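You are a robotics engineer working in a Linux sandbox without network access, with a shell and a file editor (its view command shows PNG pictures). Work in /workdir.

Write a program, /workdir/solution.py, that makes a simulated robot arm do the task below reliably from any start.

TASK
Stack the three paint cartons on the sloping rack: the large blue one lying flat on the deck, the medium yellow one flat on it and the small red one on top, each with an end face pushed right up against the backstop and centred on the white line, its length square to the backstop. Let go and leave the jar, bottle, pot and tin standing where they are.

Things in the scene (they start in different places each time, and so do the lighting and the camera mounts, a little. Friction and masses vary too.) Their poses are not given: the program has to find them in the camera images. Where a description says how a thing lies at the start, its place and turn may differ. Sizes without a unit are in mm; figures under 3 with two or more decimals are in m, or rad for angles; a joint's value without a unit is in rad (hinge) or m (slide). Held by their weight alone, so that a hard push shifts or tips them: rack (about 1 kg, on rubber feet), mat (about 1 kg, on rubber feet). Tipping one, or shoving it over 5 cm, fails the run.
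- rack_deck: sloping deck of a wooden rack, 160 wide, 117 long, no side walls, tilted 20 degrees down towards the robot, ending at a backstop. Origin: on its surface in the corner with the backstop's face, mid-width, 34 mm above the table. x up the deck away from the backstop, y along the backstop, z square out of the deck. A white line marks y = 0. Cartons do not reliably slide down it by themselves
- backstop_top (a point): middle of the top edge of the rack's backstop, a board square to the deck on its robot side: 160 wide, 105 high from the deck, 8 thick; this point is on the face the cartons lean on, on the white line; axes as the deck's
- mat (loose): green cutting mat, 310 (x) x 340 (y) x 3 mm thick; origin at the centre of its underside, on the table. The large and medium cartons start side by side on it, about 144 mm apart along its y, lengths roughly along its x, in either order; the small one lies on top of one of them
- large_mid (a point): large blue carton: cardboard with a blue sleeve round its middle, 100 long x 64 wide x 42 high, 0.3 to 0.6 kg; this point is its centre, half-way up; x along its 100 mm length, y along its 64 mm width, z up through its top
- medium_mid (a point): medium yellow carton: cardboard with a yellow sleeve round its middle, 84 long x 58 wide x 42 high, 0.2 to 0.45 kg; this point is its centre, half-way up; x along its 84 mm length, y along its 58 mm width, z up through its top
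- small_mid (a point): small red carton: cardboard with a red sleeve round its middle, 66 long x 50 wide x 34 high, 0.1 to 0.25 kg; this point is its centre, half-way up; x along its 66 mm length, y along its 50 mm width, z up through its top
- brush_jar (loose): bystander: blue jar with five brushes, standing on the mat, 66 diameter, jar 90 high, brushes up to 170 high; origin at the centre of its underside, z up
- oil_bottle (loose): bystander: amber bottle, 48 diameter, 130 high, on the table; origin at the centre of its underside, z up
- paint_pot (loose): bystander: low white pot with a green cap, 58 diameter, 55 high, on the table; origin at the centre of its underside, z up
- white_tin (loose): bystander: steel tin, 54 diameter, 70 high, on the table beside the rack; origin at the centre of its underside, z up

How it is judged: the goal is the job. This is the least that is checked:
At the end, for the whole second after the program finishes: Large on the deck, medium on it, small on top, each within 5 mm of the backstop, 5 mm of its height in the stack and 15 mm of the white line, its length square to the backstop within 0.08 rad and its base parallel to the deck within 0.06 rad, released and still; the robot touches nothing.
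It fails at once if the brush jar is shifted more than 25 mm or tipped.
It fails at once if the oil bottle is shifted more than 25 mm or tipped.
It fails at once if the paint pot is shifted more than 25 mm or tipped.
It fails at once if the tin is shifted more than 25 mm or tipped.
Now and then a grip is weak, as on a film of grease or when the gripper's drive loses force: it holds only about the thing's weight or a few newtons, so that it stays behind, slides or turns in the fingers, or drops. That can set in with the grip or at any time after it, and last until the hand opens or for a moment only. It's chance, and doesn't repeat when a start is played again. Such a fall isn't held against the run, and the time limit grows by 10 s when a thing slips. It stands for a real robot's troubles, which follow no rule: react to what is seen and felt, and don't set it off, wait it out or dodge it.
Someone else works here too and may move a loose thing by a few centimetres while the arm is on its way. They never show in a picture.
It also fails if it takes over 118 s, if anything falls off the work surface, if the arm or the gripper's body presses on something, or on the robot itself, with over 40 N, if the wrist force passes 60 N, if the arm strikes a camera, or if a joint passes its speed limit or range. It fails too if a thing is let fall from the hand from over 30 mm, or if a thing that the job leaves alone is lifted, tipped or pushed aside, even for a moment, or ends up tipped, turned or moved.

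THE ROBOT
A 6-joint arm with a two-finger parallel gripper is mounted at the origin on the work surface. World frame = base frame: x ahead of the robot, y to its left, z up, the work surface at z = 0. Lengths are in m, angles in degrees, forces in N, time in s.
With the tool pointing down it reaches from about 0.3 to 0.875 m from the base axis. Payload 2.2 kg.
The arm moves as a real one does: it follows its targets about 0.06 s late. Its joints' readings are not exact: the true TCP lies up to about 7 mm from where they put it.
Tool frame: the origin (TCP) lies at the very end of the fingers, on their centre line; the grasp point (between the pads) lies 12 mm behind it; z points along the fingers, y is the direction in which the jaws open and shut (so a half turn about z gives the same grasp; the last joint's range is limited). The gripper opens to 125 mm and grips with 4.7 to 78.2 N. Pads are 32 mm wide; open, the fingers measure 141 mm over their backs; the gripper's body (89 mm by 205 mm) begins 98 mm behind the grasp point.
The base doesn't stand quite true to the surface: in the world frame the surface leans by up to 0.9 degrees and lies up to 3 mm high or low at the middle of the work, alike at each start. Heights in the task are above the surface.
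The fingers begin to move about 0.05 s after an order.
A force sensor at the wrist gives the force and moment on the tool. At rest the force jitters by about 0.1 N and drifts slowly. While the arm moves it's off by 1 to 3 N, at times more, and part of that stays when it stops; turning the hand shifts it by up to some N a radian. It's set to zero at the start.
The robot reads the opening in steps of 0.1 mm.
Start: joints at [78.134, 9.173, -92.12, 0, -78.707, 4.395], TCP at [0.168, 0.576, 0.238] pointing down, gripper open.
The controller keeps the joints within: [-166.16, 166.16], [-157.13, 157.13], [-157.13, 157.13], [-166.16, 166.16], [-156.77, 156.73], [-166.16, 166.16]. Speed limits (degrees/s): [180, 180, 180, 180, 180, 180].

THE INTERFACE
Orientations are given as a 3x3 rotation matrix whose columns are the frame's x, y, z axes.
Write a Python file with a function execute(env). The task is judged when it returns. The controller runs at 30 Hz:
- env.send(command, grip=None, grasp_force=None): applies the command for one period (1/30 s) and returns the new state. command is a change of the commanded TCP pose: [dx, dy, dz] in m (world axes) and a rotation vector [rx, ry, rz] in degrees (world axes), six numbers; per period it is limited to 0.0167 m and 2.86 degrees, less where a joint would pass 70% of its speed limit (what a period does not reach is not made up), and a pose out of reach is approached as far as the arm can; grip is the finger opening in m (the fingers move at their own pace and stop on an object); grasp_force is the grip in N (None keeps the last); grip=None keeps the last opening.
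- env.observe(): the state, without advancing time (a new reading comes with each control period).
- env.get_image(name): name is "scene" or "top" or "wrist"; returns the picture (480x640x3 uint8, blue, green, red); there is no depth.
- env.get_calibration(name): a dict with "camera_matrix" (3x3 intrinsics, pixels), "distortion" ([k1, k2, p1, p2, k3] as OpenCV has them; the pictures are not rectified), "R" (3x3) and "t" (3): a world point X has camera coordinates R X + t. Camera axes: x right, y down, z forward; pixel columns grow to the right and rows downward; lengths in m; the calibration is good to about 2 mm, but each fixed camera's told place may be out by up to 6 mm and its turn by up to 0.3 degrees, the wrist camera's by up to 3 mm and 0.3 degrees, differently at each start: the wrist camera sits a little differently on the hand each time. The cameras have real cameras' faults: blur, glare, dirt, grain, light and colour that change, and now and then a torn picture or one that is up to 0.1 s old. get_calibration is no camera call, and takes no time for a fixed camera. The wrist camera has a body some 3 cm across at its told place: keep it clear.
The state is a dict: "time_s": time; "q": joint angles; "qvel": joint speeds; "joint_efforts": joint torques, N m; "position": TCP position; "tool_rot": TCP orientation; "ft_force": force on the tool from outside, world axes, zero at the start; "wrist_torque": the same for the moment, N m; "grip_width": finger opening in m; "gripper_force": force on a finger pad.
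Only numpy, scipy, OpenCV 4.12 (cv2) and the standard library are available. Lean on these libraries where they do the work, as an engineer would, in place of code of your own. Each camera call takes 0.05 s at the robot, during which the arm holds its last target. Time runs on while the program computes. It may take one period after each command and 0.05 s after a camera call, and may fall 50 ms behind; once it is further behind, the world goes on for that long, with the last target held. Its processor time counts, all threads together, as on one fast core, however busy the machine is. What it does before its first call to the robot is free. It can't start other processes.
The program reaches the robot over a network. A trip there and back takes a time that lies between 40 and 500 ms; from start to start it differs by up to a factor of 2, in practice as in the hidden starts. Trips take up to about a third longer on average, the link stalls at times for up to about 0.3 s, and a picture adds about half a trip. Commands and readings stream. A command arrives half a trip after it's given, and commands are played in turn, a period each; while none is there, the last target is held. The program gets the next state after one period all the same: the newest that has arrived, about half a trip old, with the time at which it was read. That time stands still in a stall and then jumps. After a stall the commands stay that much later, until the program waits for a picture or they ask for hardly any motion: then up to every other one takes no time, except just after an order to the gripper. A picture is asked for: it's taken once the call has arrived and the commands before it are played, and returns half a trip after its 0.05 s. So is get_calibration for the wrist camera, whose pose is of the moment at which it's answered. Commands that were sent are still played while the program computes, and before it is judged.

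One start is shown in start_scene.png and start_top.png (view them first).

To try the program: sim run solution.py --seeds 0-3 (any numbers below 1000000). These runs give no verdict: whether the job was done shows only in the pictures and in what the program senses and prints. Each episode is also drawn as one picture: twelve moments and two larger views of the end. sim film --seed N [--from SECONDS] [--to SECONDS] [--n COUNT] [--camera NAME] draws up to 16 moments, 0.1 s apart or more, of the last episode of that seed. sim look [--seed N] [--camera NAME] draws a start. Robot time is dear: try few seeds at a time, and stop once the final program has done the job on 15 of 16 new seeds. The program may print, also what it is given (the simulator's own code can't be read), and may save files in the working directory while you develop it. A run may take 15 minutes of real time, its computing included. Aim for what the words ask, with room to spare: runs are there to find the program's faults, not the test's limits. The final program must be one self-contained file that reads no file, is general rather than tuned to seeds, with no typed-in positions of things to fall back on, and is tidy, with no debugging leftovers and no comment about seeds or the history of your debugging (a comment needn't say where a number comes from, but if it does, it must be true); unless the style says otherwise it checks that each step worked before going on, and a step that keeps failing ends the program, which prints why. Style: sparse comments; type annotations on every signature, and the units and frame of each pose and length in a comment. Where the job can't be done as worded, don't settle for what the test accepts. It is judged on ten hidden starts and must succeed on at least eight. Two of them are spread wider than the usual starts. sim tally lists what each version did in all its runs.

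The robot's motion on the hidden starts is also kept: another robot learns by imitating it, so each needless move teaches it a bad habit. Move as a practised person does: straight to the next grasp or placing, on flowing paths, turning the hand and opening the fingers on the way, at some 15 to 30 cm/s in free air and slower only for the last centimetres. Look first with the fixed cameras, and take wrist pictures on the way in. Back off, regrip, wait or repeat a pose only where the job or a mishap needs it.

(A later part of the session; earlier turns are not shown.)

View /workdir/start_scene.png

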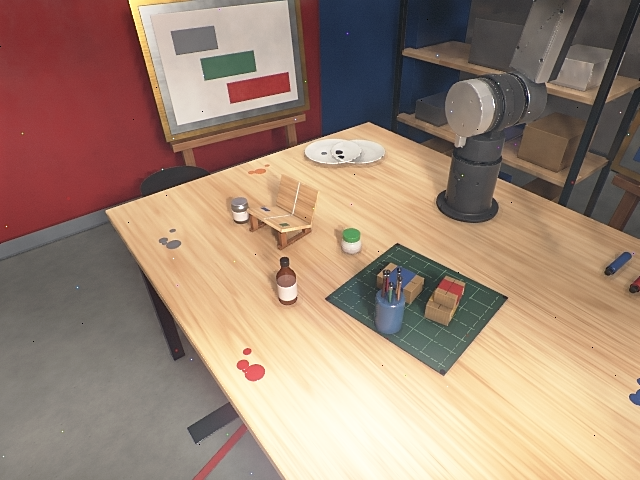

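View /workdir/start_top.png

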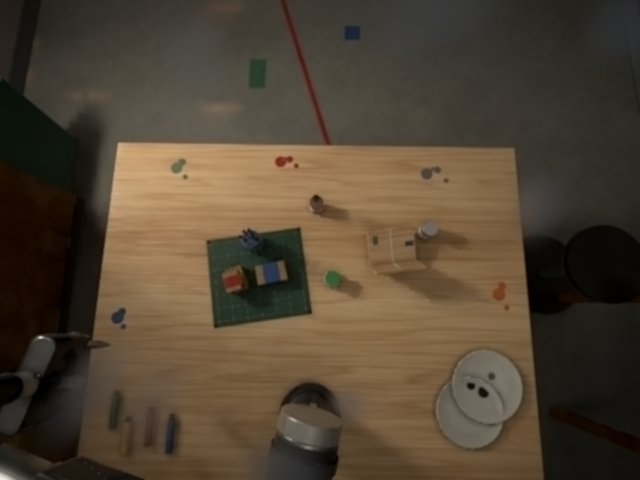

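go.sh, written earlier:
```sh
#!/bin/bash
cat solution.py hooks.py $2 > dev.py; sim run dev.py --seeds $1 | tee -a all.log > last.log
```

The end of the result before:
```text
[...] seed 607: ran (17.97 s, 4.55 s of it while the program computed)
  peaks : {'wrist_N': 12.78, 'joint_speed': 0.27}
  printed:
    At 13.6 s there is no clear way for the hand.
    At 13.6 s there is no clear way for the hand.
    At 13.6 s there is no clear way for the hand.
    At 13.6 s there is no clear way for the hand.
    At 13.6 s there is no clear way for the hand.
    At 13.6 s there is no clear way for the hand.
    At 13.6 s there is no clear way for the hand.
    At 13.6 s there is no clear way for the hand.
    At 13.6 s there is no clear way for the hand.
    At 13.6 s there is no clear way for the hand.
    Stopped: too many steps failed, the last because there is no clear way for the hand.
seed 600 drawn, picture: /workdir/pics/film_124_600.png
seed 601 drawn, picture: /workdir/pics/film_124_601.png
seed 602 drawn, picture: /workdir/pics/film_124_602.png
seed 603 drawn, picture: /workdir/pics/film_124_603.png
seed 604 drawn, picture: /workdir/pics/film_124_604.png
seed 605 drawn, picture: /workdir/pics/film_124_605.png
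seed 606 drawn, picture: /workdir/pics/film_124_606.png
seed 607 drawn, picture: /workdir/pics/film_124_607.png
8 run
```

```bash
cd /workdir && md5sum solution.py && cat solution.py | sed -n 1,620p
```

```bash
cd /workdir && sed -n 620,1060p solution.py
```

```bash
cd /workdir && sed -n 1060,1460p solution.py; cat hooks.py go.sh
```

View /workdir/pics/film_124_607.png

```text
e9fc400caa55ecc31a25cc93de2b90e5  solution.py
"""Stack three paint cartons on a sloping rack, against its backstop.

Lengths are in m, angles in rad, forces in N and times in s unless a comment says otherwise.
A pose is a 4x4 matrix that takes a thing's own frame to the world (robot base) frame, unless another
frame is named. A hand or tool pose is that of the TCP.
"""
from __future__ import annotations

from collections import deque
from functools import cache
from itertools import combinations, product, takewhile
from typing import Any, Callable, Iterable, Iterator, NamedTuple, Sequence

import cv2
import numpy as np
from numpy.typing import ArrayLike
from scipy import ndimage
from scipy.optimize import least_squares
from scipy.spatial.transform import Rotation

Array = np.ndarray
X, Y, Z = np.eye(3)
DEG = np.pi / 180

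# Length, width and height in m along a carton's own x, y and z, in stacking order.
CARTONS = {"large": np.array([0.100, 0.064, 0.042]),
           "medium": np.array([0.084, 0.058, 0.042]),
           "small": np.array([0.066, 0.050, 0.034])}
# Cylinders (radius, top) in m above the underside that enclose each bystander.
BYSTANDERS = {"jar": ((0.033, 0.090), (0.029, 0.173)), "bottle": ((0.024, 0.100), (0.013, 0.130)),
              "pot": ((0.029, 0.055),), "tin": ((0.027, 0.070),)}
MAT_SIZE = np.array([0.310, 0.340, 0.003])  # m, mat frame
DECK_LENGTH, DECK_HALF_WIDTH, BACKSTOP_HEIGHT = 0.117, 0.080, 0.105  # m, rack (deck) frame
DECK_ORIGIN_HEIGHT = 0.034  # m above the table
DECK_TILT = 20 * DEG


# ---------------------------------------------------------------- geometry

def make_pose(position: ArrayLike = (0, 0, 0), rotvec: ArrayLike = (0, 0, 0)) -> Array:
    """Pose from a position (m) and a rotation vector (rad), both in the parent frame."""
    pose = np.eye(4)
    pose[:3, :3] = cv2.Rodrigues(np.array(rotvec, float))[0]
    pose[:3, 3] = position
    return pose


def transform(pose: Array, points: Array) -> Array:
    """Points (m) from a pose's own frame into its parent frame."""
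    return points @ pose[:3, :3].T + pose[:3, 3]


def turned(pose: Array, yaw: float) -> Array:
    """A world pose turned by yaw (rad) about the vertical through its origin."""
    return make_pose(pose[:3, 3], yaw * Z) @ make_pose(-pose[:3, 3]) @ pose


def heading(pose: Array) -> float:
    """Yaw (rad) of a pose's x axis in its parent frame."""
    return float(np.arctan2(pose[1, 0], pose[0, 0]))


def separation(a: Array, b: Array) -> tuple[float, float]:
    """Distance (m) and angle (rad) between two poses given in the same frame."""
    cosine = (np.trace(a[:3, :3].T @ b[:3, :3]) - 1) / 2
    return float(np.linalg.norm(a[:3, 3] - b[:3, 3])), float(np.arccos(np.clip(cosine, -1, 1)))


def unit(vectors: Array) -> Array:
    return vectors / (np.linalg.norm(vectors, axis=-1, keepdims=True) + 1e-12)


class Solid(NamedTuple):
    """A box whose upright edges may be rounded, up to a cylinder."""
    pose: Array  # of its centre, in the frame of the points it is asked about
    half: Array  # half sizes, m, own frame
    radius: float = 0.0  # m

    def local(self, points: Array) -> Array:
        return (points - self.pose[:3, 3]) @ self.pose[:3, :3]

    def distance(self, points: Array) -> Array:
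        """Signed distance (m) of each point from the surface."""
        out = np.abs(self.local(points)) - self.half
        a, b, top = out[..., 0] + self.radius, out[..., 1] + self.radius, out[..., 2]
        side = np.sqrt(a.clip(0) ** 2 + b.clip(0) ** 2) + np.maximum(a, b).clip(None, 0) - self.radius
        return np.sqrt(side.clip(0) ** 2 + top.clip(0) ** 2) + np.maximum(side, top).clip(None, 0)

    def hides(self, eye: Array, points: Array) -> Array:
        """Whether the line of sight from the eye to each point (m) crosses the box."""
        start = self.local(eye)
        ray = self.local(points) - start + 1e-12
        a, b = (-self.half - start) / ray, (self.half - start) / ray
        enter, leave = np.minimum(a, b).max(axis=1), np.maximum(a, b).min(axis=1)
        return (enter < leave) & (enter < 0.99) & (leave > 0)

    def skin(self, spacing: float = 0.016) -> Array:
        """Points (m) spread over the faces of the box."""
        axes = [np.linspace(-h, h, int(np.ceil(2 * h / spacing)) + 1) for h in self.half]
        grid = np.stack(np.meshgrid(*axes), axis=-1).reshape(-1, 3)
        return transform(self.pose, grid[np.isclose(np.abs(grid), self.half).any(axis=1)])


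def box(pose: Array, low: ArrayLike, high: ArrayLike, radius: float = 0.0) -> Solid:
    """The solid between two opposite corners (m) given in the frame of a pose."""
    return Solid(pose @ make_pose(np.add(low, high) / 2), np.abs(np.subtract(high, low)) / 2, radius)


# ---------------------------------------------------------------- edge models

# What tells a surface from its surroundings: weights on View.colour's (light, red, yellow).
RED = np.array([0.0, 0.07, -0.02])
YELLOW = np.array([0.0, -0.06, 0.08])
BLUE = np.array([0.0, 0.01, -0.05])
GREEN = np.array([-0.01, -0.09, 0.0])
CARDBOARD = np.array([0.0, 0.12, 0.0])
WHITE = np.array([0.10, -0.03, -0.14])
STEEL = np.array([0.0, 0.0, -0.09])
DARK = np.array([-0.12, 0.0, 0.0])
SEAM = 2 * DARK
SLEEVES = {"large": BLUE, "medium": YELLOW, "small": RED}
SLEEVE_THICKNESS = 0.0003  # m
NO_FACE = np.zeros(3)


class Model(NamedTuple):
    """A thing's edges, as rows made by edge(), and a coloured spot by which to find it."""
    edges: Array
    spot: Array  # m, own frame
    spot_radius: float  # m
    paint: Array  # the spot's colour


POINT, TANGENT, OUTWARD, FACE_A, FACE_B, COLOUR = (slice(i, i + 3) for i in range(0, 18, 3))
INSET, ROUNDING = 18, 19


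def edge(a: Array, b: Array, outward: Array, colour: Array, face_a: Array, face_b: Array = NO_FACE,
         inset: float = 0.008, rounding: float = 0.0, spacing: float = 0.005) -> Array:
    """Samples of the edge a-b (m, own frame), which shows when just one of two faces is in view.

    The colour reaches at least inset (m) inwards; rounding (m) is the edge's radius about a-b.
    """
    count = max(1, round(float(np.linalg.norm(b - a)) / spacing))
    points = a + np.outer((np.arange(count) + 0.5) / count, b - a)
    rest = np.r_[unit(b - a), outward, face_a, face_b, colour, inset, rounding]
    return np.c_[points, np.tile(rest, (count, 1))]


def patch(centre: ArrayLike, size: ArrayLike, colour: Array, inset: float, spacing: float) -> list[Array]:
    """Outline of a rectangle (m, own frame) that faces along z."""
    dx, dy = X * size[0] / 2, Y * size[1] / 2
    return [edge(centre + out - along, centre + out + along, unit(out), colour, Z, inset=inset, spacing=spacing)
            for out, along in ((dx, dy), (-dx, dy), (dy, dx), (-dy, dx))]


def drum(radius: float, bottom: float, top: float, colour: Array) -> list[Array]:
    """Outline of an upright cylinder (m, own frame)."""
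    angles = np.arange(17) * np.pi / 8
    spokes = np.c_[np.cos(angles), np.sin(angles), np.zeros(17)]
    rows = []
    for a, b in zip(spokes, spokes[1:]):
        mid = unit(a + b)
        rows += [edge(radius * a + top * Z, radius * b + top * Z, mid + Z, colour, Z, mid, spacing=0.01),
                 edge(radius * a + bottom * Z, radius * b + bottom * Z, mid - Z, colour, mid, spacing=0.01),
                 edge(radius * mid + bottom * Z, radius * mid + top * Z, mid, colour, a, b, spacing=0.01)]
    return rows


def seam(size: Array) -> Array:
    """The dark joint along a carton's top (m, carton frame)."""
    reach, top = (size[0] / 2 - 0.003) * X, (size[2] / 2 + SLEEVE_THICKNESS) * Z
    return np.vstack([edge(top + 0.0005 * out - reach, top + 0.0005 * out + reach, out, SEAM, Z,
                           inset=0.0005, spacing=0.008) for out in (Y, -Y)])


def carton_model(size: Array, sleeve: Array) -> Model:
    rounding, band = 0.002, 0.273 * size[0]  # m: edge radius and half the sleeve's length
    core = size / 2 - rounding
    rows = [seam(size)]
    for side, face in product((Y, -Y), (Z, -Z)):
        line = (side + face) * core
        for a, b, colour, radius in ((-core[0], -band, CARDBOARD, rounding), (band, core[0], CARDBOARD, rounding),
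                                     (-band, band, sleeve, rounding + SLEEVE_THICKNESS)):
            rows.append(edge(line + a * X, line + b * X, side + face, colour, side, face, rounding=radius))
    for end, face in product((X, -X), (Y, -Y, Z, -Z)):
        along, rim = np.cross(X, face) * core, (end + face) * core
        hem = end * band + face * (size / 2 + SLEEVE_THICKNESS / 2)
        rows.append(edge(rim - along, rim + along, end + face, CARDBOARD, end, face, rounding=rounding))
        rows.append(edge(hem - along, hem + along, end, sleeve, face))
    return Model(np.vstack(rows), np.zeros(3), 0.45 * size[1], sleeve)


def rack_model() -> Model:
    blue_label, green_label = np.array([0.0593, -0.060, 0]), np.array([0.0838, 0.0547, 0])  # m, rack frame
    far, top, side = DECK_LENGTH * X, BACKSTOP_HEIGHT * Z, DECK_HALF_WIDTH * Y
    wood = np.zeros(3)
    rows = patch(blue_label, (0.018, 0.030), BLUE, 0.008, 0.004)
    rows += patch(green_label, (0.030, 0.018), GREEN, 0.008, 0.004)
    for out in (Y, -Y):
        line, rim = 0.0025 * out, DECK_HALF_WIDTH * out
        for span, face in ((far, Z), (top, X)):
            rows.append(edge(line, line + span, out, WHITE, face, inset=0.0025, spacing=0.007))
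            rows.append(edge(rim, rim + span, out, wood, face, spacing=0.012))
    rows.append(edge(far - side, far + side, X, wood, Z, spacing=0.012))
    rows.append(edge(-side, side, -X, wood, X, spacing=0.012))
    return Model(np.vstack(rows), blue_label, 0.012, BLUE)


MODELS = {name: carton_model(size, SLEEVES[name]) for name, size in CARTONS.items()} | {
    "rack": rack_model(),
    "mat": Model(np.vstack(patch(MAT_SIZE * Z, MAT_SIZE, GREEN + DARK / 3, 0.02, 0.025)), np.zeros(3), 0.15, GREEN),
    "jar": Model(np.vstack(drum(0.033, 0.0, 0.090, BLUE + GREEN / 6)), 0.05 * Z, 0.035, BLUE + GREEN / 6),
    "bottle": Model(np.vstack(drum(0.024, 0.015, 0.065, STEEL) + drum(0.011, 0.105, 0.130, DARK)),
                    0.10 * Z, 0.02, DARK / 2),
    "pot": Model(np.vstack(drum(0.026, 0.042, 0.055, GREEN / 2 + YELLOW / 3)), 0.05 * Z, 0.026, GREEN + YELLOW / 2),
    "tin": Model(np.vstack(drum(0.027, 0.008, 0.070, STEEL)), 0.04 * Z, 0.028, STEEL)}


# ---------------------------------------------------------------- vision

def camera_pose(calibration: dict[str, Any]) -> Array:
    """A camera's world pose from its calibration."""
    inverse = make_pose(calibration["t"])
    inverse[:3, :3] = calibration["R"]
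    return np.linalg.inv(inverse)


class View:
    """A rectified picture with its camera; `hand` holds the solids (world) that block its sight."""

    def __init__(self, image: Array, calibration: dict[str, Any], pose: Array, hand: Sequence[Solid]) -> None:
        self.matrix = np.asarray(calibration["camera_matrix"], float)
        self.pose, self.eye, self.hand = pose, pose[:3, 3], list(hand)
        image = cv2.undistort(image, self.matrix, np.asarray(calibration["distortion"], float))
        image = image.astype(np.float32) / 255
        self.linear = cv2.GaussianBlur(cv2.pow(image, 2.2), (0, 0), 0.7)  # blur shifts no edge in linear light
        lab = cv2.cvtColor(cv2.GaussianBlur(image, (0, 0), 0.7), cv2.COLOR_BGR2Lab)
        light = lab[..., :1] + 10
        self.colour = np.dstack([25 * np.log(light), 60 * lab[..., 1:] / light])

    def homogeneous(self, offsets: Array) -> Array:
        """Homogeneous pixels of offsets from the eye (m, world axes)."""
        return offsets @ (self.pose[:3, :3] @ self.matrix.T)

    def project(self, points: Array) -> Array:
        """Pixels of world points (m)."""
        pixels = self.homogeneous(points - self.eye)
        return pixels[..., :2] / pixels[..., 2:].clip(1e-3)

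    def sees(self, points: Array, blockers: Iterable[Solid] = ()) -> Array:
        """Which world points (m) are in the picture and not hidden."""
        pixels = self.project(points)
        seen = ((pixels > 8) & (pixels < np.array(self.linear.shape[1::-1]) - 8)).all(axis=1)
        for solid in (*self.hand, *blockers):
            seen &= ~solid.hides(self.eye, points)
        return seen


class Contour(NamedTuple):
    """The edge samples of a model that one view shows."""
    points: Array  # m, world
    across: Array  # unit vectors, world: outwards, square to the edge and to the line of sight
    inset: Array  # m along -across
    colour: Array
    share: float  # of the samples turned to the camera, the part that is not hidden


def contour(edges: Array, pose: Array, view: View, blockers: Sequence[Solid]) -> Contour:
    sight = unit((view.eye - pose[:3, 3]) @ pose[:3, :3] - edges[:, POINT])
    facing_a, facing_b = (sight * edges[:, FACE_A]).sum(axis=1), (sight * edges[:, FACE_B]).sum(axis=1)
    shows = np.where(facing_b == 0, facing_a > 0.15, facing_a * facing_b < 0)
    edges, sight = edges[shows], sight[shows]
    across = unit(np.cross(edges[:, TANGENT], sight))
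    slant = (across * edges[:, OUTWARD]).sum(axis=1)
    across = (across * np.sign(slant)[:, None]) @ pose[:3, :3].T
    points = transform(pose, edges[:, POINT]) + across * edges[:, ROUNDING, None]
    seen = view.sees(points, blockers)
    inset = edges[:, INSET] * np.abs(slant)
    return Contour(points[seen], across[seen], inset[seen], edges[seen, COLOUR], seen.sum() / max(len(seen), 1))


def loosened(scores: Array, cell: float) -> Array:
    """One fixed camera's scores on a grid (cell in m), spread to allow for its calibration error."""
    size = 2 * round(0.007 / cell) + 1
    return 0.25 * scores + 0.75 * cv2.dilate(scores, np.ones((size, size)))


def spots(model: Model, views: Sequence[View], height: float) -> Array:
    """World points (m) at a world height (m) where the views show a blob of the spot's colour, clearest first."""
    cell = max(0.005, model.spot_radius / 10)
    grid = np.stack(np.meshgrid(np.arange(0.1, 1.0, cell), np.arange(-0.75, 0.75, cell), [height]), axis=-1)[:, :, 0]
    sigma, blob = 0.6 * model.spot_radius / cell, np.zeros(grid.shape[:2])
    tint = model.paint + CARDBOARD / 4 * (model.edges[:, COLOUR] == CARDBOARD).all(axis=1).any()
    for view in views:
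        plan = cv2.remap(view.colour, view.project(grid).astype(np.float32), None, cv2.INTER_LINEAR,
                         borderMode=cv2.BORDER_REPLICATE) @ tint
        excess = np.tanh(2 * (cv2.GaussianBlur(plan, (0, 0), sigma) - cv2.GaussianBlur(plan, (0, 0), 2 * sigma)))
        blob += loosened(excess.clip(0), cell) if len(views) > 1 else excess
    peaks = (blob == ndimage.maximum_filter(blob, 7)) & (blob > 0.03)
    points = grid[peaks][np.argsort(-blob[peaks])]
    reach = np.linalg.norm(points[:, :2], axis=1)
    return points[(reach > 0.25) & (reach < 0.95) & np.any([view.sees(points) for view in views], axis=0)]


def contrast(outline: Contour, view: View, shifts: Array, slack: float) -> Array:
< truncated lines 308-337 >
...])


def find_edges(outline: Contour, view: View, reach: float) -> tuple[Array, Array, Array, Array]:
    """Each sample's pixel and normal, the offset (px) of the best edge within reach (px), and its weight."""
    pixels = view.project(outline.points)
    normals = unit(view.project(outline.points + 1e-4 * outline.across) - pixels)
    offsets = np.arange(-reach - 2, reach + 2.1, 0.25)
    grid = (pixels[:, None] + offsets[:, None] * normals[:, None]).astype(np.float32)
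    light, colour = (cv2.remap(image, grid, None, cv2.INTER_LINEAR) for image in (view.linear, view.colour))
    light *= 150 / np.sqrt(light.mean(axis=1, keepdims=True) + 0.003)  # about grey levels
    slope, tint = (4 * ndimage.gaussian_filter1d(profile, 2.5, axis=1, order=1) for profile in (light, colour))
    strength = np.linalg.norm(slope, axis=2)
    agreement = (0.4 - 4 * np.einsum("nkc,nc->nk", tint, outline.colour)).clip(0, 1)
    weight = (strength == ndimage.maximum_filter1d(strength, 5, axis=1)) * agreement * strength / (strength + 5)
    best = (weight * np.exp(-0.5 * (offsets / reach) ** 2) * (np.abs(offsets) <= reach)).argmax(axis=1)
    return pixels, normals, offsets[best], weight[np.arange(len(best)), best] * (best > 0)


def shows_line(outline: Contour, view: View) -> bool:
    """Whether a thin dark line runs along a contour or within a few pixels of it."""
    pixels = view.project(outline.points)
    normal = unit(view.project(outline.points[0] + 1e-4 * outline.across[0]) - pixels[0])
    grid = (pixels[:, None] + np.arange(-6, 7)[:, None] * normal).astype(np.float32)
    light = np.log(cv2.remap(view.linear, grid, None, cv2.INTER_LINEAR) + 0.003)
    dips = np.minimum(light[:, :-6], light[:, 6:]) - light[:, 3:-3]
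    return bool(dips.clip(-0.03, 0.3).mean(axis=0).max() > 0.038)


def sleeve_tint(outline: Contour, view: View, paint: Array) -> float:
    """By how much more the picture shows a paint where a carton's contour has that sleeve than on its cardboard."""
    painted, plain = ((outline.colour == colour).all(axis=1) for colour in (paint, CARDBOARD))
    if not painted.any() or not plain.any():
        return 0.0
    inside = view.project(outline.points - 0.003 * outline.across).astype(np.float32)
    tint = cv2.remap(view.colour, inside[None], None, cv2.INTER_LINEAR)[0] @ paint
    return float(np.median(tint[painted]) - np.percentile(tint[plain], 60))


def support(model: Model, pose: Array, view: View, blockers: Sequence[Solid]) -> float:
    """How well, from 0 to 1, the picture bears out a model at a world pose."""
    outline = contour(model.edges, pose, view, blockers)
    coloured = outline.colour.any(axis=1)
    if outline.share < 0.25 or coloured.sum() < 20:
        return 0.0
    _, _, offsets, weights = find_edges(outline, view, 3)
    return float(((np.abs(offsets) < 1.8) & (weights > 0.16))[coloured].mean())


def fit(model: Model, guess: Array, view: View, blockers: Sequence[Solid], spread: Array) -> tuple[float, Array]:
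    """Fit a world pose to the picture's edges; returns its support and the pose.

    spread is how far off the guess may be: along (m) and about (rad) the thing's own axes.
    """
    def posed(change: Array) -> Array:
        return guess @ make_pose(*np.split(change * spread, 2))

    def misfit(change: Array, points: Array, normals: Array, goals: Array, weights: Array) -> Array:
        errors = (view.project(transform(posed(change), points)) * normals).sum(axis=1) - goals
        return np.concatenate([weights * errors, change])

    change = np.zeros(6)
    for reach in (9, 6, 4, 3, 2, 2):  # px
        outline = contour(model.edges, posed(change), view, blockers)
        if len(outline.points) < 15:
            return 0.0, guess
        pixels, normals, offsets, weights = find_edges(outline, view, reach)
        weights = 2 / reach * np.sqrt(weights / (1 + (3 * offsets / reach) ** 2))
        points = transform(np.linalg.inv(posed(change)), outline.points)
        goals = (pixels * normals).sum(axis=1) + offsets
        change = least_squares(misfit, change, args=(points, normals, goals, weights), method="lm", ftol=1e-2).x
    return support(model, posed(change), view, blockers), posed(change)


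def candidates(model: Model, views: Sequence[View], attitudes: Sequence[Array], places: Iterable[Array],
               blockers: Sequence[Solid] = (), step: float = 0.005, steps: int = 6) -> list[tuple[float, Array]]:
    """For each place (m, world) of the model's spot, the best score and world pose; best first."""
    found = []
    for place in places:
        guesses = [make_pose(place - transform(attitude, model.spot)) @ attitude for attitude in attitudes]
        rough = search(model, guesses, views, blockers, step, steps)
        yaws = np.arange(-7.5, 8, 2.5) * DEG if len(attitudes) > 1 else [0.0]
        finer = [turned(pose, yaw) for score, pose in rough[:3] if score >= 0.8 * rough[0][0] for yaw in yaws]
        found.append(search(model, finer, views, blockers, 0.004, 4)[0] if rough[0][0] > 0.08 else rough[0])
    return sorted(found, key=lambda entry: -entry[0])


# ---------------------------------------------------------------- the scene

class Mishap(Exception):
    """A step did not work out."""


class GiveUp(Exception):
    """The job cannot be finished."""


def solids_of(name: str, pose: Array) -> list[Solid]:
    """The room that a thing takes up, in the frame in which its pose is given."""
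    if name in CARTONS:
        return [Solid(pose, CARTONS[name] / 2)]
    if name in BYSTANDERS:
        return [box(pose, (-radius, -radius, 0), (radius, radius, top), radius) for radius, top in BYSTANDERS[name]]
    if name == "rack":
        return [box(pose, (0, -DECK_HALF_WIDTH, -0.04), (DECK_LENGTH, DECK_HALF_WIDTH, 0)),
                box(pose, (-0.008, -DECK_HALF_WIDTH, -0.04), (0, DECK_HALF_WIDTH, BACKSTOP_HEIGHT))]
    return []


def spun(attitude: Array, low: int, high: int, step: int) -> list[Array]:
    """An attitude turned about the vertical through a range of yaws, in degrees."""
    return [turned(attitude, yaw * DEG) for yaw in range(low, high, step)]


def outside_mat(mat: Array, points: Array) -> Array:
    """How far (m) world points lie outside the outline of the mat; negative over it."""
    return (np.abs(transform(np.linalg.inv(mat), points)) - MAT_SIZE / 2)[..., :2].max(axis=-1)


def apart(points: Array, point: Array) -> Array:
    """Level distance (m) between world points."""
    return np.linalg.norm((points - point)[..., :2], axis=-1)


def best_fitting(options: Iterable[Sequence[tuple[float, Array]]], names: Sequence[str]) -> dict[str, Array]:
    """World poses from the best of the options, each a score and pose for every name, in which nothing overlaps."""
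    spaced = [option for option in options
              if all(apart(a[:3, 3], b[:3, 3]) > 0.05 for (_, a), (_, b) in combinations(option, 2))]
    best = max(spaced, key=lambda option: sum(score for score, _ in option), default=None)
    if best is None or min(score for score, _ in best) < 0.14:
        raise Mishap(f"the fixed cameras do not show the {' or '.join(names)}")
    return {name: pose for name, (_, pose) in zip(names, best)}


def rack_candidates(views: Sequence[View], mat: Array) -> list[tuple[float, Array]]:
    """Scores and world poses that the fixed cameras offer for the rack, best first."""
    model, slope = MODELS["rack"], make_pose(DECK_ORIGIN_HEIGHT * Z, -DECK_TILT * Y)
    points = spots(model, views, transform(slope, model.spot)[2])
    return candidates(model, views, spun(slope, -56, 57, 8), points[outside_mat(mat, points) > 0.02][:10], steps=4)


def survey(views: Sequence[View]) -> dict[str, Array]:
    """World poses of everything as it lies at the start, from the fixed cameras."""
    def places(name: str, base: float = 0.0) -> Array:
        return spots(MODELS[name], views, base + MODELS[name].spot[2])

    upright, flat = [np.eye(4)], spun(np.eye(4), -90, 90, 15)
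    found = candidates(MODELS["mat"], views, spun(np.eye(4), -90, 90, 6), places("mat")[:2], step=0.01, steps=10)
    poses = best_fitting(zip(found), ["mat"])
    mat = poses["mat"]

    points = places("small", MAT_SIZE[2] + CARTONS["large"][2] + CARTONS["small"][2] / 2)
    found = candidates(MODELS["small"], views, flat, points[outside_mat(mat, points) < 0.04][:3])
    poses |= best_fitting(zip(found), ["small"])
    small, options = poses["small"], []
    for name in ("large", "medium"):
        under = np.r_[small[:2, 3], MAT_SIZE[2] + CARTONS[name][2] / 2]
        points = places(name, under[2])
        points = points[(outside_mat(mat, points) < 0.02) & (apart(points, under) > 0.06)][:4]
        options.append(candidates(MODELS[name], views, flat, [under, *points], solids_of("small", small)))
    points = places("jar")
    options.append(candidates(MODELS["jar"], views, upright, points[outside_mat(mat, points) < 0.04][:5]))
    poses |= best_fitting((option for option in product(*options)
                           if min(apart(pose[:3, 3], small[:3, 3]) for _, pose in option[:2]) < 0.045),
                          ["large", "medium", "jar"])

    poses |= best_fitting(zip(rack_candidates(views, mat)), ["rack"])
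    options, rack = [], solids_of("rack", poses["rack"])
    for name in ("pot", "bottle", "tin"):
        points = places(name)
        if name == "tin":
            points = points[rack[0].distance(points) < 0.25]  # it stands beside the rack
        points = points[(outside_mat(mat, points) > -0.02) & (rack[0].distance(points) > 0.01)][:12]
        found = candidates(MODELS[name], views, upright, points, rack, steps=10)
        options.append([(score, pose) for score, pose in found
                        if all(apart(pose[:3, 3], poses[other][:3, 3]) > 0.05 for other in ("jar", *CARTONS))][:5])
    return poses | best_fitting(product(*options), ["pot", "bottle", "tin"])


def seat(name: str) -> Array:
    """A carton's goal pose in the rack frame."""
    below = sum(CARTONS[other][2] for other in list(CARTONS)[:list(CARTONS).index(name)])
    return make_pose((CARTONS[name][0] / 2, 0, below + CARTONS[name][2] / 2))


def half_height(name: str, pose: Array) -> float:
    """How far (m) a carton at this world pose reaches below its centre."""
    return float(np.abs(pose[2, :3]) @ CARTONS[name] / 2)


def spread(level: float, height: float, tilt: float, yaw: float) -> Array:
    """Uncertainty of a pose for fit(), from mm and degrees in the thing's own frame."""
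    return np.r_[np.array([level, level, height]) / 1000, np.array([tilt, tilt, yaw]) * DEG]


# The ways a carton can rest on the table, each with the number of quarter turns that right it.
RESTS = [(0, np.eye(4)), *((1, make_pose(rotvec=np.pi / 2 * axis)) for axis in (X, -X, Y, -Y)),
         (2, make_pose(rotvec=np.pi * X))]
HALF_TURN = make_pose(rotvec=np.pi * Z)
BERTH = 0.010  # m of extra room kept round the bystanders
CERTAIN, SURE, PLAUSIBLE = 0.8, 0.69, 0.56  # levels of support()


def upward_axis(pose: Array) -> Array:
    """The one of a world pose's own axes, with its sign, that points most nearly up."""
    index = np.abs(pose[2, :3]).argmax()
    return np.sign(pose[2, index]) * np.eye(3)[index]


def levelled(pose: Array) -> Array:
    """A carton's world pose, turned about its centre onto the nearest face."""
    turn, _ = Rotation.align_vectors([pose[2, :3]], [upward_axis(pose)])
    return pose @ make_pose(rotvec=turn.as_rotvec())


def twirled(pose: Array, angles: Iterable[float]) -> list[Array]:
    """A carton's world pose, turned by angles in degrees on the face it lies on."""
    return [pose @ make_pose(rotvec=angle * DEG * upward_axis(pose)) for angle in angles]


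def resting_spread(pose: Array, tilt: float) -> Array:
    """Uncertainty for fit() of a carton that lies, to within tilt (degrees), on its lowest face."""
    up = upward_axis(pose) != 0
    return np.r_[np.where(up, 0.003 + 0.001 * tilt, 0.008), np.where(up, 6, tilt) * DEG]


class Scene:
    """The world poses of all the things, kept up to date from pictures."""

    def __init__(self, poses: dict[str, Array]) -> None:
        self.poses = poses
        self.table = 0.0  # world height (m) of the table by the cartons
        self.berth = BERTH
        self.rack_measured = False  # by the wrist camera
        self.lost: set[str] = set()
        self.fallen: set[str] = set()  # these may not be the right way up
        self.last_upright = {name: poses[name] for name in CARTONS}

    def lose(self, *names: str) -> None:
        """Note that cartons may now lie anywhere and anyhow."""
        self.lost.update(names)
        self.fallen.update(names)

    def blockers(self, name: str) -> list[Solid]:
        """What may hide a thing from a camera."""
        return [solid for other, pose in self.poses.items() if other != name and other not in self.lost
                for solid in solids_of(other, pose)]

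    def obstacles(self, ignored: str | None) -> list[Solid]:
        """What the hand must keep clear of, with an extra berth round the bystanders."""
        solids = [box(np.eye(4), (-2, -2, -1), (2, 2, self.table - 0.005))]
        for name in self.poses.keys() - self.lost - {ignored}:
            berth = self.berth if name in BYSTANDERS else 0.0
            solids += [Solid(pose, half + berth, radius + berth)
                       for pose, half, radius in solids_of(name, self.poses[name])]
        return solids

    def seat_error(self, name: str) -> Array:
        """A carton's offset from its seat: x, y, z (m, rack frame), then yaw and tilt (rad)."""
        error = np.linalg.inv(self.poses["rack"] @ seat(name)) @ self.poses[name]
        return np.r_[error[:3, 3], np.arcsin(error[1, 0].clip(-1, 1)), np.arccos(error[2, 2].clip(-1, 1))]

    def stacked(self) -> list[str]:
        """The cartons that are properly in the stack, from the bottom up."""
        high = np.array([0.0038, 0.011, 0.010, 0.06, 0.06])  # m in the rack frame and rad, as in seat_error()
        low = np.r_[-0.008, -high[1:]]

        def seated(name: str) -> bool:
            error = self.seat_error(name)
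            return name not in self.lost and bool(((low < error) & (error < high)).all())

        return list(takewhile(seated, CARTONS))

    def on_rack(self, name: str) -> bool:
        x, y, _ = transform(np.linalg.inv(self.poses["rack"]), self.poses[name][:3, 3])
        return -0.02 < x < DECK_LENGTH + 0.02 and abs(y) < DECK_HALF_WIDTH + 0.01

    def covers(self, upper: str, lower: str) -> bool:
        sunk = Solid(self.poses[upper], CARTONS[upper] / 2).skin() - 0.015 * Z
        return (self.poses[upper][2, 3] > self.poses[lower][2, 3] + 0.005
                and Solid(self.poses[lower], CARTONS[lower] / 2).distance(sunk).min() < -0.003)

    def next_carton(self) -> str | None:
        """The next carton for the stack, or the one that is in its way."""
        waiting = list(CARTONS)[len(self.stacked()):]
```

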